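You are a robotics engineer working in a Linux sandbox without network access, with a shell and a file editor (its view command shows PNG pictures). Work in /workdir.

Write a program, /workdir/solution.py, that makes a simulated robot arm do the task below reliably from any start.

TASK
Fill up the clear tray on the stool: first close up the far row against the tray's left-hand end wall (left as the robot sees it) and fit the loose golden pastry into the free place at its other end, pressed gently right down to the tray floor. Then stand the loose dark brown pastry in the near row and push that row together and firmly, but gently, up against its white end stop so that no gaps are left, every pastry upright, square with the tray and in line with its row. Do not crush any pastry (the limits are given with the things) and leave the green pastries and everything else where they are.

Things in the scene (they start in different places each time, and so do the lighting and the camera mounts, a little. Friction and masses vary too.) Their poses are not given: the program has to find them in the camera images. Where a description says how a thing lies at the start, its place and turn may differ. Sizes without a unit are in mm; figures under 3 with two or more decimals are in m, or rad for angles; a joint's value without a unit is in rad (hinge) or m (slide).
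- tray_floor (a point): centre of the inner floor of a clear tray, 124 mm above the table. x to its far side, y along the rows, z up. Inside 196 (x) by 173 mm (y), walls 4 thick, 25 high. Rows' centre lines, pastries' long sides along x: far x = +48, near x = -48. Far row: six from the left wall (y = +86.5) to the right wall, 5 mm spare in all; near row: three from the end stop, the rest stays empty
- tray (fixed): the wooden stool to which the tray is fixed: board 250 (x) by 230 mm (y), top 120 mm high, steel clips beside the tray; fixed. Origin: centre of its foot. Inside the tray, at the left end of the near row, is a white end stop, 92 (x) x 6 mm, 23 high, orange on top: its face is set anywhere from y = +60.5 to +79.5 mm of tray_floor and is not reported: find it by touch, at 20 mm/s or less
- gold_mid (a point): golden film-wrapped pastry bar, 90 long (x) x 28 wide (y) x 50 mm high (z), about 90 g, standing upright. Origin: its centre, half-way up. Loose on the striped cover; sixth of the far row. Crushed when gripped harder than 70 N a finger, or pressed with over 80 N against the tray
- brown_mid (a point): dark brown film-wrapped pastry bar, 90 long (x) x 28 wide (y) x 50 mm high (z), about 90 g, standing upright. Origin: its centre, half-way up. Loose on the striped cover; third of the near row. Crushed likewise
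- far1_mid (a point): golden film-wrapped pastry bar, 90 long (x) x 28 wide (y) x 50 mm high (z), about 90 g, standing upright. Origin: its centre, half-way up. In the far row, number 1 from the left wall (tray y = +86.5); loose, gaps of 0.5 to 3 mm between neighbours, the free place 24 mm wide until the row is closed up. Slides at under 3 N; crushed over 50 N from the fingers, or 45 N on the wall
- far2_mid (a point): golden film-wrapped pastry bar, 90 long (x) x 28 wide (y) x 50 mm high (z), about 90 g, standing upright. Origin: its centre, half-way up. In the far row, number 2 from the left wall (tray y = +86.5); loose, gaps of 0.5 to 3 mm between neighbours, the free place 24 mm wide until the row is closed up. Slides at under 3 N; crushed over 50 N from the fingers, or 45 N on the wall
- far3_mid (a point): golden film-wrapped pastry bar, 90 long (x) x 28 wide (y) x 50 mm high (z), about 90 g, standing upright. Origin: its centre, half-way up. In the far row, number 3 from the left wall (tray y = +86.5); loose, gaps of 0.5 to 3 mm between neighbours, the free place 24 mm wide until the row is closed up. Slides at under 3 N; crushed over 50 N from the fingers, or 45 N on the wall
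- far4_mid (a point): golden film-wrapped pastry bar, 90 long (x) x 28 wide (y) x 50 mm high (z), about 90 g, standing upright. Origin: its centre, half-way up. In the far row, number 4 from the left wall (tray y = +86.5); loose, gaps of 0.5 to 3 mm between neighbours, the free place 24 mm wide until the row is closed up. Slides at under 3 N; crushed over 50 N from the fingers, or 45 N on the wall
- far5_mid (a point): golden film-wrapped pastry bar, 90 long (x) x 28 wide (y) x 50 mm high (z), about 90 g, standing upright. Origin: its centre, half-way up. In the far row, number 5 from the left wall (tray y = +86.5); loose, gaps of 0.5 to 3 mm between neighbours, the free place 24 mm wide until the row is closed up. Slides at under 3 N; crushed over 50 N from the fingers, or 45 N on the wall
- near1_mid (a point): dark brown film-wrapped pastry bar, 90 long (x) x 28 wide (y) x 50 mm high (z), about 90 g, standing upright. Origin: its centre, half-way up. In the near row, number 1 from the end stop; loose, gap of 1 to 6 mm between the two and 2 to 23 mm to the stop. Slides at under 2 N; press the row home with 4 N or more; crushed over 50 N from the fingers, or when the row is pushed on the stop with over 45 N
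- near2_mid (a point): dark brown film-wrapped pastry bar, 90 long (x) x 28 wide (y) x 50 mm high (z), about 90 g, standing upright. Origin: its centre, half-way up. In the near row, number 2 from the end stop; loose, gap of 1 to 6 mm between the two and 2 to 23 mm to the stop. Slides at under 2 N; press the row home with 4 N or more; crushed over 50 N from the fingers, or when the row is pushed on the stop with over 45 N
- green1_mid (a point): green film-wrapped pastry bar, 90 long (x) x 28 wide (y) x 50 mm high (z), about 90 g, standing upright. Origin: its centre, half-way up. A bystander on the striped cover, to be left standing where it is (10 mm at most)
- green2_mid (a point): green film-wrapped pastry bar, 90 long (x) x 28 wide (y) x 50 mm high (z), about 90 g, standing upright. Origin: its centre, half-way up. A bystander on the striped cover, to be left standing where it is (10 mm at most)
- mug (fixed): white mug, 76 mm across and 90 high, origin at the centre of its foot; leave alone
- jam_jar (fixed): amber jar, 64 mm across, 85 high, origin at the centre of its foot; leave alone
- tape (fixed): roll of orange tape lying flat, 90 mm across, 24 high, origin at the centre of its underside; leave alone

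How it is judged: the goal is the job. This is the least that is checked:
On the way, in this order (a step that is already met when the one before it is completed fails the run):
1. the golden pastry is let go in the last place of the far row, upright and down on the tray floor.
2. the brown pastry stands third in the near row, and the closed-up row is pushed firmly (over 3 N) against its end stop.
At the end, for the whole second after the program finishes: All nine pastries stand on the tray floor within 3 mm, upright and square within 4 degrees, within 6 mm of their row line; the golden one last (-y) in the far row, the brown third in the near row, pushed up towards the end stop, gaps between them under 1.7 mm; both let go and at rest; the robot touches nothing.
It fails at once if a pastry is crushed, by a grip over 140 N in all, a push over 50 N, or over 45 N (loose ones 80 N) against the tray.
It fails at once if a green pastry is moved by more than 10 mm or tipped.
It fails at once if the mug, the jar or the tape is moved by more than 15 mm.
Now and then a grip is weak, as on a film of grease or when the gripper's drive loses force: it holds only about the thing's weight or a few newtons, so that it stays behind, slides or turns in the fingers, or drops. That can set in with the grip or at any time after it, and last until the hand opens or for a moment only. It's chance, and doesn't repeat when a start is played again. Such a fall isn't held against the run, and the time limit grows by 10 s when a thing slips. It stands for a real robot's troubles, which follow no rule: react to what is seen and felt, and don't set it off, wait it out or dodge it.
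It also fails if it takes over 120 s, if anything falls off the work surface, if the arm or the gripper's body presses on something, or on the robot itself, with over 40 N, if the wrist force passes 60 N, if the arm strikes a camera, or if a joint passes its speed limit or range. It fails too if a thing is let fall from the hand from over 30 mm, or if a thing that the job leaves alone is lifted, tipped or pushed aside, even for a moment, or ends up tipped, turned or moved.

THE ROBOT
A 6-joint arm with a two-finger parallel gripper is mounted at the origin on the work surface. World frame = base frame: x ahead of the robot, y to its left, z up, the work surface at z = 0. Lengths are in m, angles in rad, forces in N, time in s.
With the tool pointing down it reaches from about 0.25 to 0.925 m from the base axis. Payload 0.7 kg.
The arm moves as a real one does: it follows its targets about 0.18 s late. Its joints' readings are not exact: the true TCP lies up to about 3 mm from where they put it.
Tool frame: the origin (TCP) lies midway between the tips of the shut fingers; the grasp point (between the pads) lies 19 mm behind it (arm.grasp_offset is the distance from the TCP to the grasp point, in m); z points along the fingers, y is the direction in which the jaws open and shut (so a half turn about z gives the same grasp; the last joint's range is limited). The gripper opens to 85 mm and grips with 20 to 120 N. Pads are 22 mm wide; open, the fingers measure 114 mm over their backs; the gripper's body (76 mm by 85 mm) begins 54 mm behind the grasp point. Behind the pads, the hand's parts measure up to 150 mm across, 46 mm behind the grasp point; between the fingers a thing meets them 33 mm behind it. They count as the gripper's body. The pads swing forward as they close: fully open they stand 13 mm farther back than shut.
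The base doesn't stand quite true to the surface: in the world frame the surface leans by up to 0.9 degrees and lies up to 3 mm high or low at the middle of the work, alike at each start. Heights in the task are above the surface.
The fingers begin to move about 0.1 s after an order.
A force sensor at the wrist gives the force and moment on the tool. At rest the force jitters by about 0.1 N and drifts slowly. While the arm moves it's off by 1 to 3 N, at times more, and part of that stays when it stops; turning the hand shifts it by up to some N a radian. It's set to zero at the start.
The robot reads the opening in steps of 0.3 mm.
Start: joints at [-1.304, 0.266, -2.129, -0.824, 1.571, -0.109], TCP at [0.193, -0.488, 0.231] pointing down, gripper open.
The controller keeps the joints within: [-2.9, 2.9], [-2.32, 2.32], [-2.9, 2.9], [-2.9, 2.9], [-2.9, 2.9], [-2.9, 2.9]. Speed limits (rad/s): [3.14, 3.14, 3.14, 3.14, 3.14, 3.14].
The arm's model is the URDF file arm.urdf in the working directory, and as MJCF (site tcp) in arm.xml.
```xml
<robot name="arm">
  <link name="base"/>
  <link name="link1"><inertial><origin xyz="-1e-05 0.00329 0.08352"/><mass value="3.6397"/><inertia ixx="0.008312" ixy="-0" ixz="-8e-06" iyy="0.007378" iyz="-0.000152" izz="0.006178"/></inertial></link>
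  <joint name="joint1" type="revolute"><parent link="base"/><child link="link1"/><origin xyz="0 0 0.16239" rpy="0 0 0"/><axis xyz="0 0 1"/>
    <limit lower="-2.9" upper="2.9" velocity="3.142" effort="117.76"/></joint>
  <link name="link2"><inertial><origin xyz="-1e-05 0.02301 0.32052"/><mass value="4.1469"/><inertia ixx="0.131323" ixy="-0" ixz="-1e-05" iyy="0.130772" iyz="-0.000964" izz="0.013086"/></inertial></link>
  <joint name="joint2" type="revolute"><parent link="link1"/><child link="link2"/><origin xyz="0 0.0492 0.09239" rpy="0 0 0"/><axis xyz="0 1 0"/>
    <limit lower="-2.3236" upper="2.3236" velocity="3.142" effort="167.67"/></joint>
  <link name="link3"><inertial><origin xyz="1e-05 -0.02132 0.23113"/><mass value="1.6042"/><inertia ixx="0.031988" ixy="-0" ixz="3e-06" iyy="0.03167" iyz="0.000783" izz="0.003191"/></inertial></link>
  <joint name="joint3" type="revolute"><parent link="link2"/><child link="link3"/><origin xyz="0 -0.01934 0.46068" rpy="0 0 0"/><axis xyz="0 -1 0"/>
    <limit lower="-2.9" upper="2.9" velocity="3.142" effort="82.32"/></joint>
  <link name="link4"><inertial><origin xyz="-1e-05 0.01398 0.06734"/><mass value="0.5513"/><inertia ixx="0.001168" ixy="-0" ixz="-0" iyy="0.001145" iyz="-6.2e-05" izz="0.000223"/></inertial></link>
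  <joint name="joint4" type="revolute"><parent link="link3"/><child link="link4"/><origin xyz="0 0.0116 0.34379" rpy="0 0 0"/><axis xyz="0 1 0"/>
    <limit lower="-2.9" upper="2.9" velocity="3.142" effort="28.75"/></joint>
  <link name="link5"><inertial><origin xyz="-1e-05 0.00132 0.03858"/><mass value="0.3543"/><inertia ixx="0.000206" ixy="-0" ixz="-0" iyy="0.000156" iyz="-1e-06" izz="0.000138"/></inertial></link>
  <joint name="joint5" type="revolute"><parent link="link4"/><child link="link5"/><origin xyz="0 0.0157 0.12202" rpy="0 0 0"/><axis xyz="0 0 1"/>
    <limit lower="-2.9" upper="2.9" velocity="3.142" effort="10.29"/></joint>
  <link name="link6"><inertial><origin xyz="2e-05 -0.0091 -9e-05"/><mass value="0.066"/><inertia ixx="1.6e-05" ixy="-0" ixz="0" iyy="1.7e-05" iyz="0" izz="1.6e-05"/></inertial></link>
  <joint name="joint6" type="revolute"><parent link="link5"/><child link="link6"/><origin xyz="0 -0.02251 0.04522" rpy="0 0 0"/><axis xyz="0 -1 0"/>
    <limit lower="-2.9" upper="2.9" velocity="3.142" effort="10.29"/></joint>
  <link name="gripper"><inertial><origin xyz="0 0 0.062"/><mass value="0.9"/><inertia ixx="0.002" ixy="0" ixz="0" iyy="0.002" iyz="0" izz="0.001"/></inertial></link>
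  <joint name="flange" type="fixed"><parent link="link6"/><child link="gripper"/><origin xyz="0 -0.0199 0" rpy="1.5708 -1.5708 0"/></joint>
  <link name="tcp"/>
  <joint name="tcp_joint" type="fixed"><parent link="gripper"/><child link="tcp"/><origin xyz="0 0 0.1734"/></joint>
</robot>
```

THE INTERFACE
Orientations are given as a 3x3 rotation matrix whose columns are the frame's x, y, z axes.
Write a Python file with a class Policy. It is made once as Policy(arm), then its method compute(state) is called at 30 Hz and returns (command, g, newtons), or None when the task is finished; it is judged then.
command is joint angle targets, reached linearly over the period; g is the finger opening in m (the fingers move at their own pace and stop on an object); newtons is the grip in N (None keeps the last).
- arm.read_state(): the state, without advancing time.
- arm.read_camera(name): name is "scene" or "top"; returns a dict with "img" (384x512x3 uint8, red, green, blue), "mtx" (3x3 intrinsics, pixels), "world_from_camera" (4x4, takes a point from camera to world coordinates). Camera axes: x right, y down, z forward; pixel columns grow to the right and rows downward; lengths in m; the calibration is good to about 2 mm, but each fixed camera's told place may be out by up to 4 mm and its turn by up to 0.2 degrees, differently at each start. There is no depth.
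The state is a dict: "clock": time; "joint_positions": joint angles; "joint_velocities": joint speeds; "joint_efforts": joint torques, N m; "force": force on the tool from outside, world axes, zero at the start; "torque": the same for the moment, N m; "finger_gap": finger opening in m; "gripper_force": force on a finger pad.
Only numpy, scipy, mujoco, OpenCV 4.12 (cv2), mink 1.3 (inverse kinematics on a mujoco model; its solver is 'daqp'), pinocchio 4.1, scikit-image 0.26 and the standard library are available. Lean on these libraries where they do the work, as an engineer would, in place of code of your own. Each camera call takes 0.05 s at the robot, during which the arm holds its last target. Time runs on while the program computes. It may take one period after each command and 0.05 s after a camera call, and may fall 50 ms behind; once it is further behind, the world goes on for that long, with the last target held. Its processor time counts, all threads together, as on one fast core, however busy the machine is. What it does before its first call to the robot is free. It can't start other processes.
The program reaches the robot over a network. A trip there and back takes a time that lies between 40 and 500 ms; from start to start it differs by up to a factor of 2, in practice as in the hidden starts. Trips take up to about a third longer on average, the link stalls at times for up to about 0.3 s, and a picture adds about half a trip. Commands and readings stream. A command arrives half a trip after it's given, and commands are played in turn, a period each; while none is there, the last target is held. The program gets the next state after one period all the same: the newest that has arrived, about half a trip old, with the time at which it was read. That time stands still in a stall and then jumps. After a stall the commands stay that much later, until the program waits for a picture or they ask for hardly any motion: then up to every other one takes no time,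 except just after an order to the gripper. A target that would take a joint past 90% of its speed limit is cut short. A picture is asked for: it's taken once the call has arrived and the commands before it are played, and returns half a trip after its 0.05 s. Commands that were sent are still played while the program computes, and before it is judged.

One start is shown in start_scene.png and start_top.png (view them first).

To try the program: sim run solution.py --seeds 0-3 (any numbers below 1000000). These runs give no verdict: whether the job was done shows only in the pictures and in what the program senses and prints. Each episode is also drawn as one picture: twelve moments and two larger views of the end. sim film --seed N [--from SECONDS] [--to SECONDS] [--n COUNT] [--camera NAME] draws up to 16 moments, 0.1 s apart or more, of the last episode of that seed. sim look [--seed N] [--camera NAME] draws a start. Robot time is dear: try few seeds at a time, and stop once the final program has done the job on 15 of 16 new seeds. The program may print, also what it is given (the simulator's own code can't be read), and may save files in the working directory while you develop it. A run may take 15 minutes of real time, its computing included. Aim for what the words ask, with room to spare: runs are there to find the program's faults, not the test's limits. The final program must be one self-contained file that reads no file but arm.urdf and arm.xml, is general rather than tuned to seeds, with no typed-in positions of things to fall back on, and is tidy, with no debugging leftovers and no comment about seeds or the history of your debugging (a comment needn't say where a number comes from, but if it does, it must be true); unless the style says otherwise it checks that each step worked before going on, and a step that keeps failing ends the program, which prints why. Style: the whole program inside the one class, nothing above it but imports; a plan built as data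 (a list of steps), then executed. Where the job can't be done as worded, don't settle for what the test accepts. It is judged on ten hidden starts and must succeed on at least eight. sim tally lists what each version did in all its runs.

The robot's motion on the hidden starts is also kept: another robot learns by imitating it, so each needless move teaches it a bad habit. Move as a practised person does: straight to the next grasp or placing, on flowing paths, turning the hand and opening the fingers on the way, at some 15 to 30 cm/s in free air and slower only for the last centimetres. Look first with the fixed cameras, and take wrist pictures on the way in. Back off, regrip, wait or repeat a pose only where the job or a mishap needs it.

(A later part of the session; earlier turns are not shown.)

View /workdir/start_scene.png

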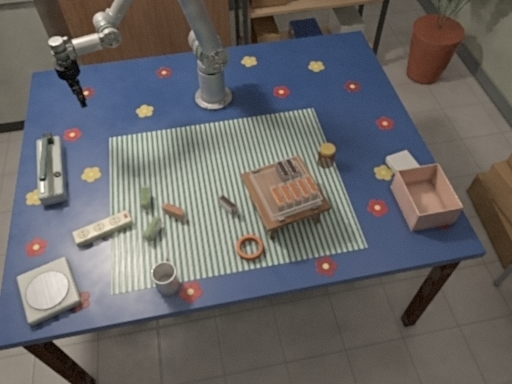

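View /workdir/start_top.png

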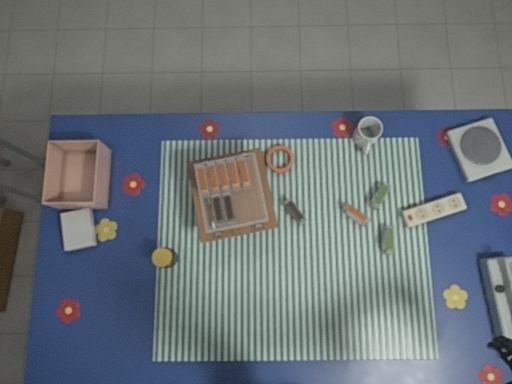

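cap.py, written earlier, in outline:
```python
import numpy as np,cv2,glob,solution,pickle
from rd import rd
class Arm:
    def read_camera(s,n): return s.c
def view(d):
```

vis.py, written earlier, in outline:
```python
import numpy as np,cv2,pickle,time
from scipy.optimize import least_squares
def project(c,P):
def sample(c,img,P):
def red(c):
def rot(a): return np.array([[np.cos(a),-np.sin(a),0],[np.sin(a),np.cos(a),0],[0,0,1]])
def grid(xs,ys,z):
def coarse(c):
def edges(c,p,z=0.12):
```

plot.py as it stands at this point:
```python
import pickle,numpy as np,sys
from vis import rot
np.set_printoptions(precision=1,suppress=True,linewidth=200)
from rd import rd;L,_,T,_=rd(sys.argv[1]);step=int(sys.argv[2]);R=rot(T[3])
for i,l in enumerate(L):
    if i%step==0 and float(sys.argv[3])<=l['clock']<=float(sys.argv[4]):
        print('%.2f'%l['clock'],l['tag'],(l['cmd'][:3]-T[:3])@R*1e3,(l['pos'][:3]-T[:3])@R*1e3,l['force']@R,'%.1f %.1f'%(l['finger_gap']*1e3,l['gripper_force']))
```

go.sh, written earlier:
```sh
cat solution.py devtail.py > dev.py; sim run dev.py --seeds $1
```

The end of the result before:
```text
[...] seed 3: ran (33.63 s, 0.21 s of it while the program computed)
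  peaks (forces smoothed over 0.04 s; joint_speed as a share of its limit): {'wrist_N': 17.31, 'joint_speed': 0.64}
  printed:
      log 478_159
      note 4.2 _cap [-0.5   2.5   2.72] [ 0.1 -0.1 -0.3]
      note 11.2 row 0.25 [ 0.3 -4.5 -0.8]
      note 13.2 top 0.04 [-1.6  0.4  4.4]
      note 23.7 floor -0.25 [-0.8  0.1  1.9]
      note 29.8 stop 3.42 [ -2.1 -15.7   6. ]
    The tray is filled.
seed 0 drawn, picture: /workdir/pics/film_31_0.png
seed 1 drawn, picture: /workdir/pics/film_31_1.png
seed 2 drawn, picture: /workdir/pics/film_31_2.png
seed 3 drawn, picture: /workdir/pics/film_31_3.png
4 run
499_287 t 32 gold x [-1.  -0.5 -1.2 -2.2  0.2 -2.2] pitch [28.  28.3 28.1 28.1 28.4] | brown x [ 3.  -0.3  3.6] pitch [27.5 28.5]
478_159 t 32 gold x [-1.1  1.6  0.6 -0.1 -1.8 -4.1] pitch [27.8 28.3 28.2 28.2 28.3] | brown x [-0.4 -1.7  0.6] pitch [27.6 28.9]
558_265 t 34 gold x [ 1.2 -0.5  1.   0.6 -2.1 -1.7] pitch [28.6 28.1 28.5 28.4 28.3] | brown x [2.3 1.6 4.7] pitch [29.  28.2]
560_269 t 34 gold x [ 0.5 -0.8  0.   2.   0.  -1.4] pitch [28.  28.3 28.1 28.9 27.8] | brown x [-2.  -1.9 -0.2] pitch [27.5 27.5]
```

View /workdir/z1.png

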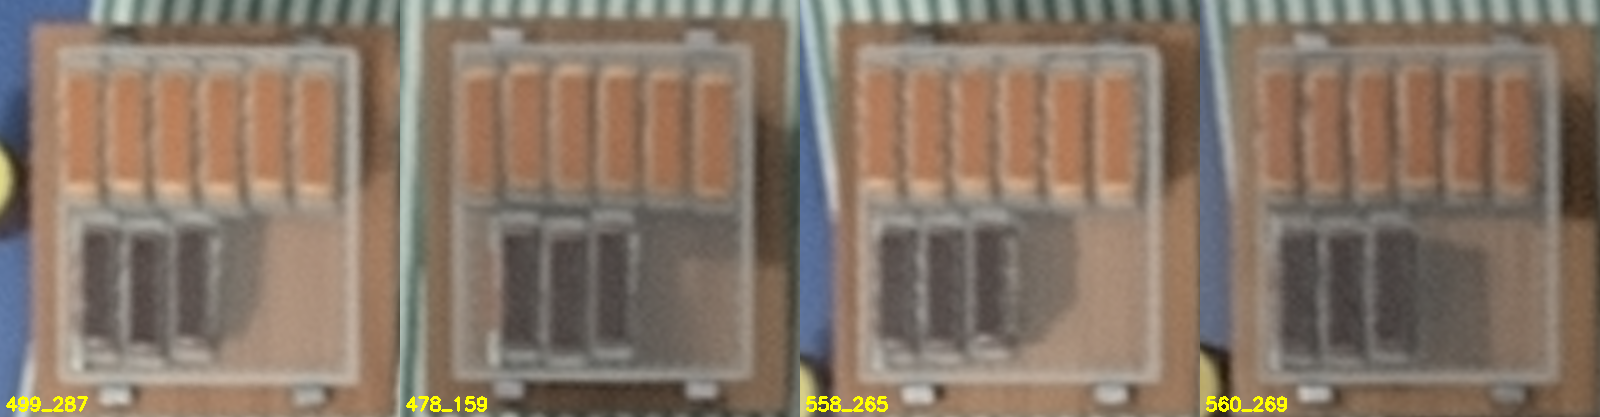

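```bash
cd /workdir; sh go.sh 4-11 | grep -v drawn; python ev.py 8
```

View /workdir/z1.png

```text
seed 4: ran (34.03 s, 0.25 s of it while the program computed)
  peaks (forces smoothed over 0.04 s; joint_speed as a share of its limit): {'wrist_N': 14.58, 'joint_speed': 0.63}
  printed:
      log 579_72
      note 4.0 _cap [ 4.5  -0.    2.35] [ 1.5 -0.3 -0.4]
      note 11.6 row 0.55 [ 0.5 -4.4 -0.5]
      note 13.9 top -0.14 [0.2 0.7 5.5]
      note 24.0 floor -0.45 [ 0.  -0.3  3. ]
      note 30.1 stop 2.66 [ -2.1 -12.5   4.3]
    The tray is filled.
seed 5: ran (36.43 s, 0.29 s of it while the program computed)
  peaks (forces smoothed over 0.04 s; joint_speed as a share of its limit): {'wrist_N': 19.01, 'joint_speed': 0.62}
  printed:
      log 533_320
      note 4.5 _cap [ 2.5  -0.    2.88] [-0.2 -0.7  0.1]
      note 11.9 row 0.71 [-1.  -5.  -1.1]
      note 14.3 top 0.14 [-3.6 -4.4  7.4]
      note 24.0 floor 3.92 [-1.4 -1.   2.1]
      note 32.5 stop 18.8 [ -4.2 -16.2   8.9]
    The tray is filled.
seed 6: ran (34.18 s, 0.29 s of it while the program computed)
  peaks (forces smoothed over 0.04 s; joint_speed as a share of its limit): {'wrist_N': 13.24, 'joint_speed': 0.63}
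  printed:
      log 594_135
      note 4.3 _cap [1.5  1.   1.76] [-0.3  0.4 -0.2]
      note 11.4 row 0.67 [-1.  -5.2 -0.2]
      note 13.7 top 0.01 [-3.2 -0.5  6.1]
      note 24.1 floor -0.05 [-1.9 -0.4  1.8]
      note 30.3 stop 5.2 [ -3.6 -14.1   3.2]
    The tray is filled.
seed 7: ran (42.91 s, 0.35 s of it while the program computed)
  peaks (forces smoothed over 0.04 s; joint_speed as a share of its limit): {'wrist_N': 12.85, 'joint_speed': 0.63}
  printed:
      log 583_124
      note 4.3 _cap [1.5  2.   2.78] [-1.1 -0.1 -0.2]
      note 11.4 row -0.2 [-1.  -3.8  0.1]
      note 13.6 top -0.04 [-1.7  0.4  4.8]
    17.3 s, stand brown: the pastry slipped out of the fingers
      note 31.6 floor -0.42 [-1.4  0.2  2.2]
      note 39.0 stop 10.66 [ -4.1 -11.8   3.7]
    The tray is filled.
seed 8: ran (37.74 s, 0.24 s of it while the program computed)
  peaks (forces smoothed over 0.04 s; joint_speed as a share of its limit): {'wrist_N': 14.27, 'joint_speed': 0.63}
  printed:
      log 551_330
      note 4.0 _cap [-0.    3.    2.49] [ 2.1  1.5 -0.2]
      note 13.7 row -1.97 [ 2.7 -7.4  0.2]
      note 16.0 top 0.37 [2.2 1.9 4.4]
      note 26.8 floor 0.11 [1.1 0.1 2.6]
      note 33.9 stop 10.87 [  0.2 -10.6   5.6]
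    The tray is filled.
seed 9: ran (33.98 s, 0.19 s of it while the program computed)
  peaks (forces smoothed over 0.04 s; joint_speed as a share of its limit): {'wrist_N': 11.77, 'joint_speed': 0.63}
  printed:
      log 609_174
      note 3.4 _cap [-4.   -0.    2.48] [-0.6  0.6 -0.2]
      note 11.2 row -0.84 [ 0.4 -4.3 -0.5]
      note 13.3 top 0.17 [-1.6  0.2  4.1]
      note 23.0 floor -0.33 [-1.1  0.7  1.7]
      note 30.1 stop 8.28 [ -1.4 -10.2   2.1]
    The tray is filled.
seed 10: ran (32.38 s, 0.2 s of it while the program computed)
  peaks (forces smoothed over 0.04 s; joint_speed as a share of its limit): {'wrist_N': 11.92, 'joint_speed': 0.64}
  printed:
      log 503_99
      note 3.8 _cap [1.   2.   2.61] [ 0.2 -0.5  0.2]
      note 10.2 row -0.8 [-0.2 -4.8 -0.4]
      note 12.4 top -0.15 [-2.2 -0.2  7.8]
      note 22.0 floor -0.18 [-0.9 -0.8  2.4]
      note 28.6 stop 7.59 [ -1.  -10.5   3. ]
    The tray is filled.
seed 11: ran (33.15 s, 0.34 s of it while the program computed)
  peaks (forces smoothed over 0.04 s; joint_speed as a share of its limit): {'wrist_N': 13.2, 'joint_speed': 0.63}
  printed:
      log 604_64
      note 3.7 _cap [4.5  1.5  2.27] [ 0.2  0.3 -0.3]
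      note 10.2 row -0.65 [-0.1 -5.4  1.2]
      note 12.3 top -0.13 [-1.4  0.2  6.4]
      note 21.6 floor 0.21 [-0.3  0.   2.2]
      note 29.4 stop 16.33 [ -3.2 -11.4   3.2]
    The tray is filled.
8 run
579_72 t 32 gold x [ 0.5  1.5 -0.3  2.2  0.  -0.7] pitch [27.7 27.8 28.3 28.3 28.2] | brown x [0.4 0.1 3.5] pitch [27.9 28. ]
594_135 t 32 gold x [ 1.2 -0.5 -2.4 -2.6 -0.2 -2.9] pitch [27.9 28.2 28.2 27.9 27.8] | brown x [ 2.2 -0.9  1.5] pitch [28.2 27.8]
533_320 t 35 gold x [-2.2 -2.4 -0.7 -1.1 -0.6  0.2] pitch [28.5 27.8 28.3 27.9 28.7] | brown x [-1.1 -0.5  0.9] pitch [27.7 31.5]
583_124 t 41 gold x [-0.6  1.  -0.9  2.3 -1.1 -0.4] pitch [28.  27.9 28.2 28.3 28. ] | brown x [-3.7 -1.6 -1.1] pitch [28.1 28.2]
551_330 t 36 gold x [ 2.2 -1.6 -0.7 -1.2  2.2 -1.5] pitch [28.1 28.1 28.3 28.1 29.6] | brown x [-1.9  0.4  4.8] pitch [28.4 28.1]
609_174 t 32 gold x [ 0.9 -1.9 -1.9 -1.3 -1.5 -1.3] pitch [28.1 27.9 28.3 28.4 27.1] | brown x [2.2 2.2 3.2] pitch [28.2 28.4]
503_99 t 31 gold x [-0.4 -1.2 -0.2 -2.5 -2.3 -1. ] pitch [28.1 28.  28.  28.2 28.5] | brown x [1.9 0.7 5.6] pitch [27.7 28.1]
604_64 t 31 gold x [-1.4  1.6  0.6  1.   2.  -3.7] pitch [28.  28.  28.2 27.9 31.6] | brown x [-0.3  1.6 -0.4] pitch [28. 28.]
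```

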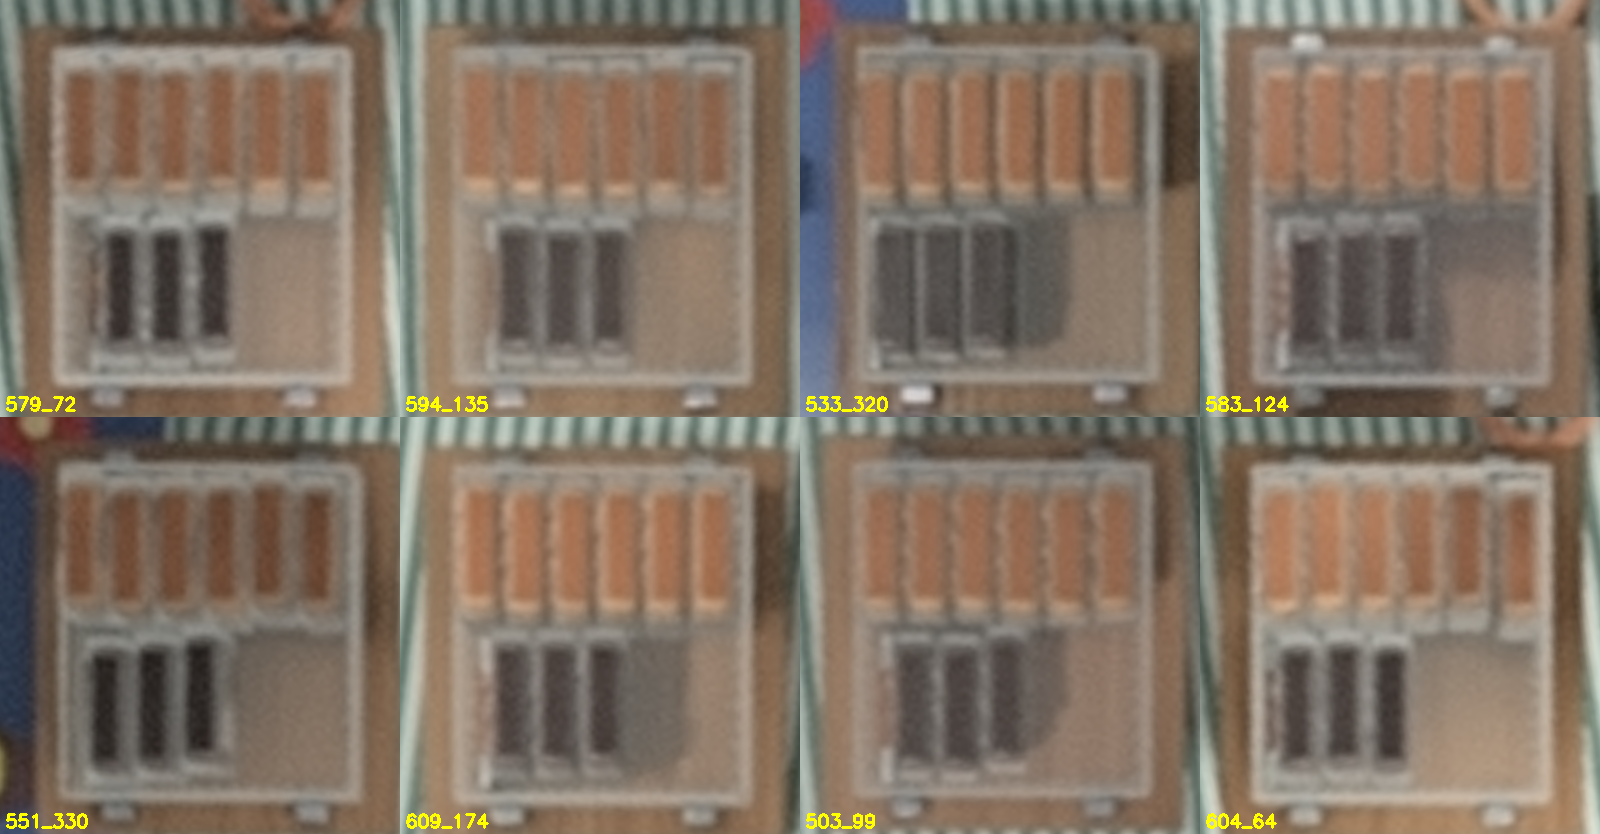

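```bash
cd /workdir; cat > t6.py <<'E'
from cap import *
import os
from vis import rot
for f in sorted(glob.glob('runs/*.pkl'),key=os.path.getmtime)[-12:]:
    L,P,T,N=rd(f);R=rot(T[3]);o=[]
    for a,b in zip(L,L[1:]):
        if a['grip'] is None and b['grip'] is not None: o+=['pick',b['pos'][:2]*1e3,'yaw %.0f'%np.degrees(b['pos'][3]-T[3]),'g %.1f'%(b['grip'][0]*1e3)]
        if a['grip'] is not None and b['grip'] is None: o+=['rel %.1f |'%(((a['pos'][:3]-T[:3]-a['shift'])@R)[0]*1e3-a['grip'][0]*1e3)]
    print(f[5:-4],*o)
E
python t6.py; python plot.py 604_64 3 9.3 13.3; python plot.py 583_124 3 15.8 17.6;  python plot.py 533_320 8 17 24.5; python plot.py 551_330 8 7 16
```

```text
499_287 pick [ 579.3 -280.9] yaw 38 g 2.0 rel 48.0 | pick [495.2 -77.2] yaw -52 g 0.6 rel -47.6 |
478_159 pick [593.9 -49.6] yaw -65 g 2.6 rel 47.7 | pick [ 492.3 -294.2] yaw 13 g 0.2 rel -47.8 |
558_265 pick [ 516.5 -102.7] yaw -24 g 1.5 rel 47.3 | pick [ 454.9 -228.8] yaw 2 g 0.2 rel -47.7 |
560_269 pick [ 651.6 -123.9] yaw -19 g 4.8 rel 47.4 | pick [ 541.6 -101.5] yaw 52 g 0.3 rel -47.7 |
579_72 pick [ 585.3 -190.6] yaw 46 g -3.2 rel 47.7 | pick [ 506.6 -311.1] yaw -4 g 0.3 rel -47.6 |
594_135 pick [ 662.6 -109.5] yaw -42 g -0.4 rel 47.7 | pick [ 549.5 -259.2] yaw -72 g 0.3 rel -47.6 |
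533_320 pick [574.7 -69.1] yaw 42 g -1.4 rel 47.5 | pick [ 610.9 -163.5] yaw -48 g 0.5 rel -47.9 |
583_124 pick [ 549.4 -100.7] yaw 47 g -1.8 rel 47.8 | pick [ 685.4 -176.4] yaw -30 g 0.4 rel 115.3 | pick [ 684.9 -176.6] yaw -29 g 0.2 rel -47.6 |
551_330 pick [ 566.7 -248.2] yaw 52 g -2.6 rel 50.0 | pick [ 543.1 -163.4] yaw 33 g -0.3 rel -47.7 |
609_174 pick [ 475.6 -395.5] yaw 14 g 3.9 rel 48.1 | pick [ 631.9 -123.5] yaw 4 g 0.3 rel -47.7 |
503_99 pick [ 575.9 -175.1] yaw -28 g 0.6 rel 47.9 | pick [ 465.5 -268.3] yaw -53 g 0.7 rel -47.6 |
604_64 pick [ 557.6 -225. ] yaw -4 g -3.6 rel 47.9 | pick [ 425.5 -134.6] yaw -72 g 0.2 rel -47.5 |
9.37 fit gold [ 48.6 -67.1  54.1] [ 48.7 -67.2  57.1] [ 0.2 -1.2  0.1] 27.6 9.9
9.47 fit gold [ 48.6 -67.1  53.3] [ 48.7 -67.2  56.3] [ 0.3 -1.2 -0.4] 27.6 9.9
9.57 fit gold [ 48.6 -66.8  53. ] [ 48.7 -67.2  55.4] [ 0.2 -1.3 -0.3] 27.6 9.9
9.68 fit gold [ 48.6 -66.   53. ] [ 48.7 -67.2  54.7] [ 0.5 -1.  -0.1] 27.6 9.9
9.75 fit gold [ 48.6 -65.2  53. ] [ 48.7 -67.2  54.2] [ 0.1 -0.8  0. ] 27.6 9.9
9.88 fit gold [ 48.6 -65.2  53. ] [ 48.6 -67.2  53.3] [ 0.5 -1.3 -0. ] 27.6 9.9
9.98 fit gold [ 48.6 -64.5  53. ] [ 48.6 -66.4  53. ] [ 0.3 -1.   0.1] 27.6 9.9
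10.06 fit gold [ 48.6 -64.2  53. ] [ 48.7 -66.2  53.1] [ 0.6 -3.8  0.5] 27.6 10.0
10.18 fit gold [ 48.6 -64.1  53. ] [ 48.6 -66.1  53.1] [ 0.5 -4.9  1.1] 27.6 10.1
10.28 fit gold [ 48.6 -66.1  53. ] [ 48.6 -66.   53.1] [ 0.7 -6.1  1.3] 27.6 10.3
10.38 fit gold [ 48.6 -66.1  53. ] [ 48.6 -66.   53.1] [ 0.7 -6.9  1.3] 27.6 10.5
10.43 fit gold [ 48.6 -66.1  53. ] [ 48.6 -65.9  53.1] [ 0.7 -7.3  1.1] 27.6 10.6
10.54 fit gold [ 48.6 -66.1  53. ] [ 48.6 -65.9  53.1] [ 0.7 -7.5  1.2] 27.6 10.7
10.67 fit gold [ 48.6 -66.1  53. ] [ 48.6 -65.9  53.1] [ 0.7 -7.2  1.3] 27.6 10.7
10.78 press gold [ 48.6 -66.1  53. ] [ 48.6 -65.2  53. ] [0.1 0.3 0.2] 32.5 0.0
10.87 press gold [ 48.6 -66.1  53. ] [ 48.5 -65.2  53. ] [0.3 0.  0.2] 34.1 0.0
10.97 press gold [ 48.6 -66.1  52.5] [ 48.5 -65.2  53. ] [0.4 0.1 0.2] 34.1 0.0
11.07 press gold [ 48.6 -66.1  51.7] [ 48.5 -65.2  53. ] [0.4 0.3 0.2] 30.4 0.0
11.18 press gold [ 48.6 -66.1  51.2] [ 48.5 -65.2  53. ] [0.3 0.3 0.2] 13.3 0.0
11.27 press gold [ 48.6 -66.1  51.2] [ 48.5 -65.2  53. ] [0.5 0.3 0.3] 1.0 0.0
11.35 press gold [ 48.6 -66.1  50.8] [ 48.6 -65.2  52.6] [0.5 0.3 0.3] 0.0 0.0
11.47 press gold [ 48.6 -66.1  50. ] [ 48.7 -65.2  51.8] [0.5 0.1 0.2] 0.0 0.0
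11.57 press gold [ 48.6 -66.1  49.4] [ 48.5 -65.2  51.2] [ 0.7 -0.   0. ] 0.0 0.0
11.62 press gold [ 48.6 -66.1  49.4] [ 48.5 -65.2  51.2] [ 0.6  0.  -0. ] 0.0 0.0
11.76 press gold [ 48.6 -66.1  49.2] [ 48.6 -65.2  51. ] [0.8 0.1 0.4] 0.0 0.0
11.86 press gold [ 48.6 -66.1  48.6] [ 48.6 -65.2  50.4] [0.3 0.2 0.3] 0.0 0.0
11.97 press gold [ 48.6 -66.1  48.1] [ 48.7 -65.2  49.9] [-0.4  0.1  2.3] 0.0 1.0
12.08 press gold [ 48.6 -66.1  48.1] [ 48.9 -65.2  49.9] [-0.4  0.1  3. ] -0.0 1.4
12.18 press gold [ 48.6 -66.1  48.1] [ 49.1 -65.2  49.9] [-0.8  0.2  4.7] 0.0 2.3
12.28 pick brown [ 48.6 -66.1  48.9] [ 49.5 -65.2  49.9] [-1.6 -0.1  6.7] 0.0 3.3
12.37 pick brown [ 48.6 -66.1  54.3] [ 49.6 -65.2  49.9] [-1.5 -0.2  7.4] 0.0 3.5
12.47 pick brown [ 48.6 -66.1  65.6] [ 49.7 -65.2  49.9] [-1.2 -0.2  7.3] 0.0 3.6
12.57 pick brown [ 46.2 -68.   72.4] [ 49.7 -65.2  49.9] [-1.5  0.1  7.2] 0.0 3.6
12.66 pick brown [ 38.8 -73.7  74.9] [ 49.7 -65.2  49.9] [-1.6  0.2  7.3] 0.0 3.6
12.78 pick brown [ 26.7 -83.1  73.2] [ 47.8 -65.2  49.9] [1.4 0.  1.9] -0.0 1.1
12.86 pick brown [ 10.5 -95.7  67.5] [ 44.7 -65.4  53.1] [-0.   0.7 -0.7] 2.3 0.0
12.98 pick brown [  -7.  -109.3   60.3] [ 44.7 -67.6  66. ] [0.4 0.1 0.1] 20.8 0.0
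13.03 pick brown [ -24.5 -122.9   53.2] [ 44.6 -69.4  70.5] [1.6 0.1 1.5] 27.0 0.0
13.11 pick brown [ -42.  -136.5   46. ] [ 38.6 -74.8  73.8] [ 0.3 -0.1  1.3] 39.5 0.0
13.27 pick brown [ -59.6 -150.2   38.8] [ 17.9 -91.   69.4] [ 0.4 -0.   1. ] 48.1 0.0
15.88 pick brown [ 119.2 -293.6  -97.4] [ 120.6 -294.1  -69.9] [-0.1  0.6  0. ] 48.1 0.0
15.98 pick brown [ 119.2 -293.6  -97.4] [ 120.9 -294.2  -80.1] [-0.7  0.1  0.1] 48.1 0.0
16.10 pick brown [ 119.2 -293.6  -97.4] [ 120.6 -294.1  -88. ] [-0.8  0.3  0.1] 48.1 0.0
16.20 pick brown [ 119.2 -293.6  -97.4] [ 120.  -293.9  -92.7] [-0.2  0.2 -0.5] 48.1 0.0
16.29 pick brown [ 119.2 -293.6  -97.4] [ 119.7 -293.9  -95.2] [-0.4  0.4 -0.4] 48.1 0.0
16.39 pick brown [ 119.2 -293.6  -97.4] [ 119.5 -293.8  -96.5] [-0.3  0.1 -0.1] 43.4 0.0
16.50 stand brown [ 119.2 -293.6  -96.7] [ 119.6 -293.8  -96.8] [-3.4  2.3 13.4] 27.6 28.4
16.60 stand brown [ 119.2 -293.6  -91.2] [ 119.7 -293.9  -96.7] [-0.3  0.1  0.5] 27.6 31.1
16.69 stand brown [ 119.2 -293.6  -78.4] [ 119.7 -293.8  -96.7] [-0.   0.6  0.5] 27.3 31.8
16.80 stand brown [ 119.2 -293.6  -58.5] [ 119.6 -293.8  -96.9] [-0.   0.2  0.3] 27.8 4.2
16.90 stand brown [ 118.8 -293.1  -36.7] [ 119.4 -293.7  -97.1] [-0.   0.3  0.1] 28.1 1.9
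16.99 stand brown [ 116.  -288.9  -18.4] [ 118.7 -293.6  -97.6] [-0.   0.1 -0.3] 28.1 1.9
17.09 stand brown [ 110.3 -280.3   -1.9] [ 117.2 -293.1  -94. ] [ 0.   0.5 -1.3] 28.1 1.6
17.18 stand brown [ 102.2 -268.2   11. ] [ 117.3 -293.2  -81.5] [0.1 0.1 0. ] 28.1 1.0
17.30 stand brown [ 116.9 -293.1  -58.7] [ 116.9 -293.1  -58.7] [0.2 0.4 0.8] 15.3 0.0
17.38 stand brown [ 116.9 -293.1  -58.7] [ 116.1 -292.8  -43.5] [-0.3 -0.1  0.3] 3.4 0.0
17.50 stand brown [ 116.9 -293.1  -58.7] [ 114.2 -291.   -18.3] [-0.3 -0.7 -0.7] 0.0 0.0
17.59 stand brown [ 116.9 -293.1  -57.9] [ 109.1 -284.    -3.5] [-0.2 -0.6  0.3] 0.0 0.0
17.16 pick brown [ 100.2 -479.   -98.3] [ 101.8 -479.6  -64.6] [ 0.9 -0.4  0. ] 48.1 0.0
17.40 pick brown [ 100.2 -479.   -98.8] [ 101.4 -479.6  -88.2] [-0.5 -0.1  0.2] 48.1 0.0
17.68 pick brown [ 100.2 -479.   -98.8] [ 100.5 -479.3  -97.6] [-0.3 -0.3 -0.5] 48.1 0.0
17.95 stand brown [ 100.2 -479.   -95.3] [ 100.6 -479.3  -98.2] [ 0.1 -0.7  0.5] 27.3 30.8
18.23 stand brown [ 100.2 -479.   -52.2] [ 100.6 -479.3  -98.2] [-0.  -0.4  0.7] 27.3 30.8
18.49 stand brown [  95.2 -464.5   -6.5] [  97.6 -478.3  -92.9] [ 0.3  0.3 -2.4] 27.3 31.1
18.76 stand brown [  79.6 -418.8   17.3] [  95.9 -477.8  -45.1] [ 0.4 -0.7 -1. ] 27.0 36.9
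19.02 stand brown [  57.  -352.4   35. ] [  91.5 -459.6   -2.2] [ 0.  -0.6 -0.9] 27.0 36.9
19.29 stand brown [  34.3 -285.9   52.8] [  74.1 -405.2   19.9] [-0.  -0.8 -1.7] 27.0 36.9
19.52 stand brown [  11.5 -219.3   70.6] [  54.8 -347.4   35.7] [-0.  -0.9 -2.3] 27.0 36.9
19.79 stand brown [ -11.2 -152.7   88.3] [  32.3 -280.9   53.5] [ 0.5  0.4 -1. ] 27.0 37.0
20.09 stand brown [-33.9 -86.2 106. ] [   6.4 -206.1   73.2] [-0.7 -1.5 -0.8] 27.0 37.0
20.34 stand brown [-48.5 -43.4 105.1] [ -17.6 -144.6   87.3] [ 0.6 -1.3 -1.3] 27.0 37.0
20.61 stand brown [-49.4 -39.2  76.1] [-39.  -80.6 103.3] [ 0.1  0.9 -1.1] 27.0 37.0
20.89 stand brown [-46.2 -39.2  60.1] [-49.3 -43.7 100.6] [-0.8 -0.4 -0.7] 27.0 37.0
21.16 stand brown [-45.  -39.2  56.7] [-47.4 -39.4  73.2] [-0.  -0.9 -1. ] 27.0 37.0
21.41 stand brown [-45.  -39.2  56.7] [-45.9 -38.6  59.8] [-0.  -0.4 -0.8] 27.0 37.0
21.65 stand brown [-45.  -39.2  54.6] [-45.4 -38.3  57.1] [-0.3 -0.7 -1.1] 27.0 37.0
21.94 stand brown [-45.  -39.2  53. ] [-45.4 -38.3  55.9] [ 0.  -0.8 -1.1] 27.0 37.0
22.21 stand brown [-45.  -39.2  51. ] [-45.5 -38.4  54. ] [-0.  -0.6 -1.1] 27.0 37.0
22.48 stand brown [-45.  -39.2  49.7] [-45.2 -38.8  52.3] [-0.3 -0.6 -0.9] 27.0 37.0
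22.75 stand brown [-45.  -39.2  44.9] [-44.9 -39.2  50.7] [-0.3 -0.6 -1.1] 27.0 37.0
23.02 stand brown [-45.  -39.2  40.1] [-44.9 -39.2  48.1] [-0.1 -0.6 -1.3] 27.0 37.0
23.27 stand brown [-45.  -39.2  35.3] [-45.  -39.2  43.6] [-0.6 -0.7 -1.1] 27.0 37.0
23.54 stand brown [-45.  -39.2  30.7] [-44.9 -39.2  39.4] [-0.6 -0.7 -1.4] 27.0 37.0
23.82 stand brown [-45.  -39.2  30.7] [-44.9 -39.2  34.4] [-0.4 -0.8 -1.4] 27.0 37.0
24.05 stand brown [-45.  -39.2  32.6] [-43.9 -38.7  32.5] [-2.5 -1.8  6.8] 27.0 38.0
24.35 push near row [-45.  -39.2  38.8] [-44.  -38.7  32.2] [-0.7 -0.8  0.2] 33.8 0.0
7.18 close far row [ 45.8 -95.   74. ] [  24.9 -194.2   72.1] [ 2.1  0.2 -0.5] 27.0 32.7
7.48 close far row [ 45.8 -82.7  66.9] [  40.1 -122.5   80. ] [1.8 1.2 0. ] 27.0 32.7
7.74 close far row [ 45.8 -77.5  65.7] [ 42.8 -92.7  71.3] [ 2.   0.3 -0.7] 27.0 32.7
7.97 close far row [ 45.8 -72.7  65.7] [ 45.  -83.   66.4] [ 1.7  0.  -0.8] 27.0 32.7
8.28 close far row [ 45.8 -68.2  65.7] [ 45.8 -76.6  65.8] [ 1.8  0.3 -1.3] 27.0 32.7
8.50 close far row [ 45.8 -68.2  65.7] [ 46.2 -72.6  66. ] [ 1.5 -0.2 -1.2] 27.0 32.7
8.82 close far row [ 45.8 -66.6  65.7] [ 46.2 -68.5  66. ] [ 2.  -0.6 -1. ] 27.0 32.7
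9.07 fit gold [ 45.8 -66.2  65.2] [ 46.  -68.1  65.8] [ 2.  -1.  -0.8] 27.0 32.7
9.35 fit gold [ 45.8 -66.2  63. ] [ 45.9 -66.7  65.7] [ 1.8 -2.4 -0.7] 27.0 32.8
9.62 fit gold [ 45.8 -66.2  61.7] [ 45.8 -66.7  64.5] [ 1.9 -2.4 -0.6] 27.0 32.8
9.88 fit gold [ 45.8 -66.2  60.4] [ 46.7 -66.5  63.4] [ 1.  -5.3 -0.1] 27.0 32.8
10.09 fit gold [ 45.8 -66.2  59.7] [ 47.3 -66.5  62.7] [ 0.6 -5.8 -0.1] 27.0 32.8
10.41 fit gold [ 45.8 -66.2  59. ] [ 47.8 -66.5  62. ] [ 0.6 -6.6 -0. ] 27.0 32.8
10.66 fit gold [ 45.8 -66.2  58.3] [ 47.9 -66.5  61.3] [ 1.4 -6.8  0.6] 27.0 32.8
10.92 fit gold [ 45.8 -66.2  57.7] [ 47.9 -66.5  60.7] [ 1.5 -6.8  0.4] 27.0 32.8
11.02 fit gold [ 45.8 -66.2  57.5] [ 48.  -66.5  60.5] [ 1.6 -6.6  0.4] 27.0 32.8
11.45 fit gold [ 45.8 -66.2  56.7] [ 48.  -66.5  59.7] [ 1.5 -6.7  0. ] 27.0 32.9
11.75 fit gold [ 45.8 -66.2  55.9] [ 48.  -66.5  58.9] [ 1.7 -7.   0.2] 27.0 32.9
12.02 fit gold [ 45.8 -66.2  55.3] [ 48.  -66.5  58.3] [ 1.7 -7.4  0.3] 27.0 32.9
12.26 fit gold [ 45.8 -66.2  54.6] [ 48.  -66.5  57.6] [ 1.6 -7.4  0.5] 27.0 32.9
12.53 fit gold [ 45.8 -66.2  54. ] [ 48.  -66.5  57. ] [ 1.5 -7.5  0.1] 27.0 32.9
12.81 fit gold [ 45.8 -66.2  53.3] [ 48.  -66.5  56.3] [ 1.5 -7.4  0.3] 27.0 32.9
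13.08 fit gold [ 45.8 -66.2  53. ] [ 48.  -66.5  55.7] [ 1.4 -7.6  0.1] 27.0 32.9
13.32 fit gold [ 45.8 -64.6  53. ] [ 48.  -66.5  55.1] [ 1.6 -7.  -0.1] 27.0 32.9
13.60 fit gold [ 45.8 -64.3  53. ] [ 48.  -66.5  54.8] [ 1.7 -7.3  0.2] 27.0 32.9
13.83 fit gold [ 47.9 -66.5  53. ] [ 47.9 -66.5  54.5] [ 2.  -9.5  0.4] 27.0 32.9
14.14 fit gold [ 47.9 -66.5  53. ] [ 47.8 -66.5  53.8] [  1.6 -10.    0.2] 27.0 32.9
14.37 press gold [ 47.9 -66.5  53. ] [ 47.5 -65.4  52.9] [1.8 0.2 0. ] 34.1 0.0
14.63 press gold [ 47.9 -66.5  51.1] [ 47.5 -65.4  52.9] [ 2.2  0.  -0.1] 29.4 0.0
14.93 press gold [ 47.9 -66.5  50.6] [ 47.7 -65.3  52.5] [ 1.8  0.1 -0.2] 0.0 0.0
15.21 press gold [ 47.9 -66.5  49.4] [ 47.8 -65.3  51.3] [ 1.8  0.1 -0.1] 0.0 0.0
15.48 press gold [ 47.9 -66.5  49.2] [ 48.6 -65.1  50.9] [ 1.7  0.3 -0.1] 0.0 0.0
15.73 press gold [ 47.9 -66.5  48.6] [ 48.8 -65.9  50.4] [1.5 0.6 1. ] 0.0 0.5
16.00 press gold [ 47.9 -66.5  48.6] [ 48.8 -66.   50.4] [2.3 1.7 4.2] 0.0 2.2
```

```bash
cd /workdir; cat > toptail.py <<'E'

_Q=Policy
class Policy(_Q):
    def topple(s,kind,sign):
        yield from s.pick(kind)
        g=s.target.copy(); up=g+[0,0,.02,0,0,0]; t=g.copy(); t[4]=sign*.68; t[2]+=.004; s.grip=None
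        yield from s.glide([g,up,t+[0,0,.016,0,0,0],t],guarded=False,rounding=.01); yield from s.pause(.4)
        s.gap=.06; yield from s.pause(.6)
        yield from s.stand_clear()
E
cat > top1.py <<'E'
    def execute(s):
        s.step=s.plan[0]
        yield from s.survey()
        yield from s.topple('gold',1); yield from s.topple('brown',-1); s.look(); yield
E
cat solution.py devtail.py toptail.py top1.py > dev.py; sim run dev.py --seeds 0,5 | grep -v drawn; python - <<'E'
from cap import *
ims=[]
for f in('558_265','533_320'):
    L,P,T,N=rd(f);p,v=view(P[-1]);G=p.grid(np.arange(.72,.3,-.0007),np.arange(.05,-.4,-.0007),.028)
    r=np.clip(p.sample(v,'red',G)*600+100,0,255).astype('u1');ims.append(np.hstack([p.sample(v,'img',G),np.dstack([r]*3)]))
cv2.imwrite('z1.png',np.vstack(ims)[...,::-1])
E
mkdir -p lying; cp runs/558_265.pkl runs/533_320.pkl lying/
```

View /workdir/z1.png

```text
seed 0: ran (19.12 s, 0.26 s of it while the program computed)
  peaks (forces smoothed over 0.04 s; joint_speed as a share of its limit): {'wrist_N': 7.3, 'joint_speed': 0.44}
  printed:
      log 558_265
      note 3.9 _cap [-2.   -1.    3.05] [-1.1 -0.2 -0.4]
seed 5: ran (21.82 s, 0.25 s of it while the program computed)
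  peaks (forces smoothed over 0.04 s; joint_speed as a share of its limit): {'wrist_N': 5.87, 'joint_speed': 0.67}
  printed:
      log 533_320
      note 4.5 _cap [ 2.5  -0.    2.86] [ 0.  -1.   0.2]
2 run
```

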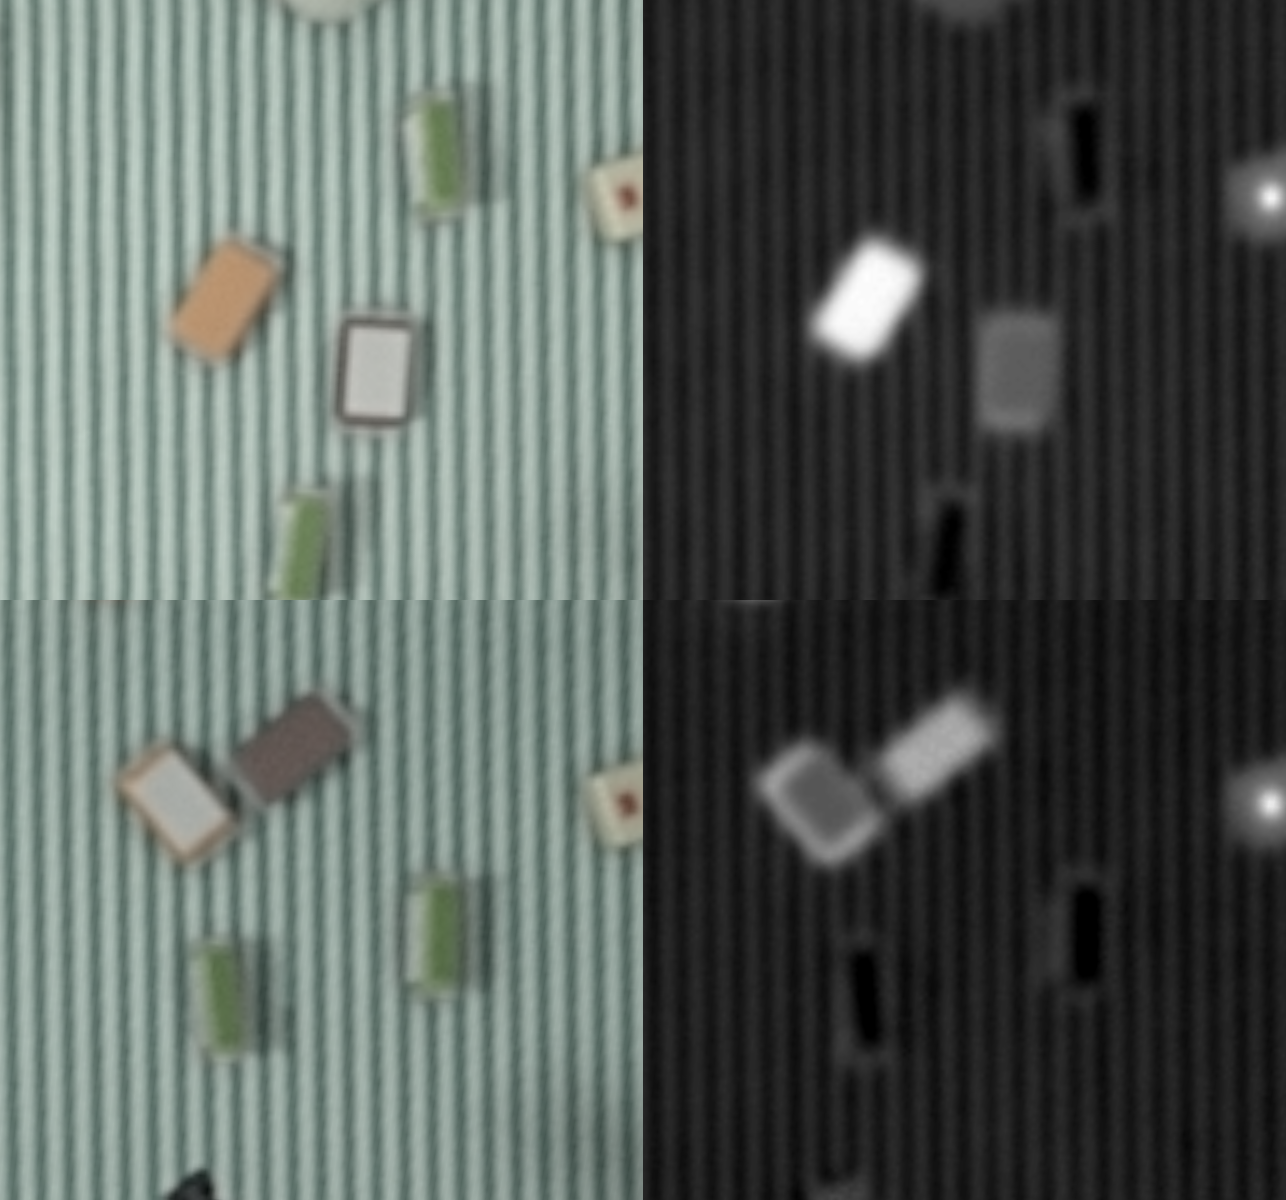

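```bash
cd /workdir; python plot.py 503_99 2 21.8 25.3;  python plot.py 503_99 3 27.5 30
```

```text
21.86 stand brown [-46.5 -38.7  26.9] [-46.5 -38.7  28.7] [-0.1 -0.7 -0.1] 27.3 30.1
21.91 stand brown [-46.5 -38.7  26.8] [-46.3 -38.7  28.6] [-0.3 -0.8  0.9] 27.3 30.3
22.00 stand brown [-46.5 -38.7  28.4] [-45.9 -38.6  28.4] [-1.2 -1.   3.7] 27.3 30.7
22.04 stand brown [-46.5 -38.7  28.4] [-45.8 -38.6  28.4] [-1.6 -0.9  5.4] 27.3 30.9
22.13 stand brown [-46.5 -38.7  28.4] [-45.5 -38.6  28.3] [-2.3 -1.2  7.5] 27.3 31.2
22.20 stand brown [-46.5 -38.7  28.4] [-45.4 -38.6  28.3] [-2.5 -1.3  8.2] 27.3 31.3
22.25 stand brown [-46.5 -38.7  28.4] [-45.3 -38.6  28.3] [-2.6 -1.2  9. ] 27.3 31.4
22.32 push near row [-46.5 -38.7  30. ] [-45.3 -38.6  28.3] [ 1.1 -0.6  1.4] 27.8 10.0
22.41 push near row [-46.5 -38.7  34.7] [-45.9 -38.6  27.8] [ 0.5 -0.7  0. ] 34.1 0.0
22.48 push near row [-46.5 -38.7  42.4] [-46.4 -38.7  27.4] [ 0.1 -0.7  0.2] 34.1 0.0
22.49 push near row [-46.5 -38.7  52.6] [-46.5 -38.7  27.4] [ 0.2 -0.6  0.1] 34.1 0.0
22.60 push near row [-46.5 -38.9  60.2] [-46.9 -38.7  27. ] [ 0.2 -0.5  0.2] 34.1 0.0
22.62 push near row [-46.5 -39.5  63.5] [-47.1 -38.8  26.9] [ 0.2 -0.6  0.4] 34.1 0.0
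22.68 push near row [-46.6 -40.5  64. ] [-47.9 -38.9  26.8] [ 0.3 -0.8 -0.5] 34.1 0.0
22.78 push near row [-46.6 -41.9  64. ] [-50.3 -39.1  30.1] [-0.2 -1.  -1. ] 34.1 0.0
22.84 push near row [-46.6 -43.7  64. ] [-50.2 -39.1  35.7] [-0.3 -0.6 -0.6] 34.1 0.0
22.93 push near row [-46.7 -46.   64. ] [-49.4 -39.   47.1] [-0.1 -0.6 -0.3] 31.5 0.0
23.00 push near row [-46.7 -48.5  64. ] [-49.  -39.   54.3] [ 0.6 -0.5  0.5] 21.8 0.0
23.07 push near row [-46.8 -51.   64. ] [-48.9 -39.   58.6] [ 0.6 -0.3  0.7] 12.0 0.0
23.11 push near row [-46.9 -53.6  64. ] [-49.1 -39.   60.1] [ 0.4 -1.1  0.6] 5.7 0.0
23.19 push near row [-46.9 -56.1  64. ] [-49.6 -39.5  61.2] [ 0.3 -0.7 -0.1] 0.0 0.0
23.24 push near row [-47.  -58.6  64. ] [-49.7 -40.4  61.5] [ 0.2 -0.9  0.1] 0.0 0.0
23.31 push near row [-47.  -61.1  64. ] [-49.3 -42.2  61.9] [ 0.8 -1.1  0.8] 0.0 0.0
23.40 push near row [-47.1 -63.4  64. ] [-48.5 -45.2  62.5] [ 0.1 -0.8 -0.2] 0.0 0.0
23.47 push near row [-47.1 -65.3  64. ] [-48.  -47.5  62.9] [ 0.1 -0.6  0.4] 0.0 0.0
23.49 push near row [-47.1 -66.8  64. ] [-47.7 -48.4  63.1] [ 0.4 -0.3 -0. ] 0.0 0.0
23.58 push near row [-47.2 -67.8  63.7] [-46.9 -51.8  63.6] [ 0.9 -0.4  0.4] 0.0 0.0
23.67 push near row [-47.2 -68.4  61. ] [-46.9 -55.   63.7] [ 0.9 -0.6  0.2] 0.0 0.0
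23.73 push near row [-47.2 -68.7  53.9] [-47.1 -57.4  63.6] [ 0.9 -0.1  0.2] 0.0 0.0
23.79 push near row [-47.2 -68.7  43.8] [-47.2 -59.4  63.5] [ 0.8 -0.1 -0. ] 0.0 0.0
23.87 push near row [-47.2 -68.7  35.2] [-47.3 -61.6  63.4] [ 0.6 -0.6 -0.1] 0.0 0.0
23.93 push near row [-47.2 -68.7  28.6] [-47.5 -62.9  63.2] [ 1.   0.  -0.1] 0.0 0.0
23.98 push near row [-47.2 -68.7  23.6] [-47.6 -63.9  63.1] [ 0.8 -0.2 -0.6] 0.0 0.0
24.05 push near row [-47.2 -68.7  19.7] [-46.9 -64.8  62.7] [ 1.  -1.2  0.8] 0.0 0.0
24.13 push near row [-47.2 -68.7  16.7] [-46.2 -65.3  56.9] [ 0.8 -0.2  0.7] 0.0 0.0
24.20 push near row [-47.2 -68.7  14.5] [-46.4 -65.5  48.9] [ 0.4 -0.5  0.2] 0.0 0.0
24.23 push near row [-47.2 -68.7  13.1] [-46.5 -65.6  44.8] [ 0.6 -0.   0. ] 0.0 0.0
24.28 push near row [-47.2 -68.7  12.2] [-46.8 -65.7  38.9] [ 1.9 -1.1 -0. ] 0.0 0.0
24.38 push near row [-47.2 -68.1  12. ] [-47.  -65.7  30.1] [ 1.1 -0.7 -0. ] 0.0 0.0
24.45 push near row [-47.2 -66.9  12. ] [-47.  -65.8  24.7] [ 0.9 -0.2  0.2] 0.0 0.0
24.54 push near row [-47.2 -65.7  12. ] [-46.9 -66.5  19.6] [ 0.9 -0.4 -0.2] 0.0 0.0
24.58 push near row [-47.2 -64.5  12. ] [-47.  -66.9  17.6] [ 0.9 -0.3 -0.3] 0.0 0.0
24.65 push near row [-47.2 -63.3  12. ] [-47.1 -67.4  15.3] [ 1.1 -0.4  0.1] 0.0 0.0
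24.73 push near row [-47.2 -62.1  12. ] [-47.2 -67.9  13.5] [ 1.2 -0.5 -0. ] 0.0 0.0
24.77 push near row [-47.2 -60.9  12. ] [-47.2 -67.9  13.1] [ 0.9 -0.2  0.3] 0.0 0.0
24.82 push near row [-47.2 -59.7  12. ] [-47.1 -67.9  12.7] [ 1.  -0.4  0.2] 0.0 0.0
24.92 push near row [-47.2 -58.5  12. ] [-47.  -67.9  12.4] [ 0.8 -0.3  0.1] 0.0 0.0
24.94 push near row [-47.2 -57.3  12. ] [-47.  -67.9  12.3] [ 0.7 -0.5  0.2] 0.0 0.0
25.07 push near row [-47.2 -56.1  12. ] [-47.4 -66.   11.9] [ 0.5 -0.4 -0.4] 0.0 0.0
25.11 push near row [-47.2 -54.9  12. ] [-47.6 -65.3  11.8] [ 0.9 -0.4 -0.4] 0.0 0.0
25.15 push near row [-47.2 -53.7  12. ] [-47.8 -64.2  11.7] [ 0.8 -0.4 -0.4] 0.0 0.0
25.21 push near row [-47.2 -52.5  12. ] [-48.1 -62.8  11.6] [ 0.3 -1.   0.4] 0.0 0.2
27.50 push near row [-47.2 -27.3  12. ] [-47.2 -30.   12. ] [ 0.7 -1.3 -0. ] 0.0 0.4
27.60 push near row [-47.2 -26.5  12. ] [-47.2 -29.4  12. ] [ 1.  -1.1 -0.4] 0.0 0.4
27.70 push near row [-47.2 -25.7  12. ] [-47.2 -28.7  12. ] [ 0.7 -1.3  0. ] 0.0 0.4
27.79 push near row [-47.2 -25.1  12. ] [-47.2 -28.1  12. ] [ 0.9 -1.1 -0.1] 0.0 0.3
27.86 push near row [-47.2 -24.7  12. ] [-47.2 -27.7  12. ] [ 1. -1. -0.] 0.0 0.4
27.93 push near row [-47.2 -24.2  12. ] [-47.2 -27.2  12. ] [ 1.2 -1.  -0.1] 0.0 0.3
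27.93 push near row [-47.2 -24.2  12. ] [-47.2 -27.2  12. ] [ 1.2 -1.  -0.1] 0.0 0.3
28.20 push near row [-47.2 -23.6  12. ] [-47.  -25.6  12.1] [ 0.5 -5.7  1.1] 0.0 2.6
28.29 push near row [-47.2 -23.6  12. ] [-47.  -25.6  12.1] [ 0.5 -6.3  2. ] 0.0 3.0
28.39 push near row [-47.2 -23.6  12. ] [-47.  -25.6  12.1] [ 0.5 -7.2  2.1] 0.0 3.4
28.50 push near row [-47.2 -23.6  12. ] [-47.  -25.6  12.1] [ 0.3 -9.2  2.5] 0.0 4.4
28.57 push near row [-47.2 -23.6  12. ] [-47.  -25.6  12.1] [  0.  -10.4   3. ] 0.0 5.1
28.68 inspect [-47.2 -27.2  12. ] [-47.  -25.6  12.1] [ -0.2 -11.5   3. ] 0.0 5.6
28.80 inspect [-47.2 -34.5  12.8] [-47.  -25.6  12.1] [ -0.3 -11.8   3.2] 0.0 5.7
28.90 inspect [-47.2 -39.1  20.3] [-47.  -25.6  12.1] [ -0.4 -11.5   3. ] 0.0 5.7
28.98 inspect [-47.2 -41.   36. ] [-47.  -25.6  12.1] [ -0.5 -11.8   3.1] 0.0 5.7
29.10 inspect [-47.2 -42.1  57.2] [-46.7 -26.3  12.1] [ 1.1 -0.2 -0.5] 0.0 0.0
29.15 inspect [-47.4 -44.   73.2] [-46.3 -28.3  12.1] [ 1.3 -0.1 -0.3] 0.0 0.0
29.29 inspect [-48.6 -50.6  83. ] [-49.2 -36.   18.5] [ 0.1 -0.3 -1.1] 0.0 0.0
29.39 inspect [-50.9 -62.9  88.1] [-49.7 -38.7  32.4] [ 1.  -0.4 -0. ] 0.0 0.0
29.46 inspect [-54.7 -82.2  91.2] [-48.9 -39.4  41.6] [ 1.5 -0.3 -0.2] 0.0 0.0
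29.58 inspect [ -59.6 -107.9   95.4] [-49.3 -41.   57.7] [ 0.9 -0.7 -0.5] 0.0 0.0
29.70 inspect [ -64.8 -134.8   99.7] [-49.5 -45.4  72.8] [ 0.5  0.2 -0.1] 0.0 0.0
29.77 inspect [ -69.1 -156.8  103.2] [-50.4 -50.7  78.8] [0.6 0.1 0.3] 0.0 0.0
29.89 inspect [ -72.1 -172.2  105.7] [-50.7 -68.3  87.9] [1.2 0.5 0.2] 0.0 0.0
30.00 inspect [ -74.1 -182.6  107.4] [-53.8 -91.5  93.3] [ 0.8 -0.5  0.7] 0.0 0.0
```

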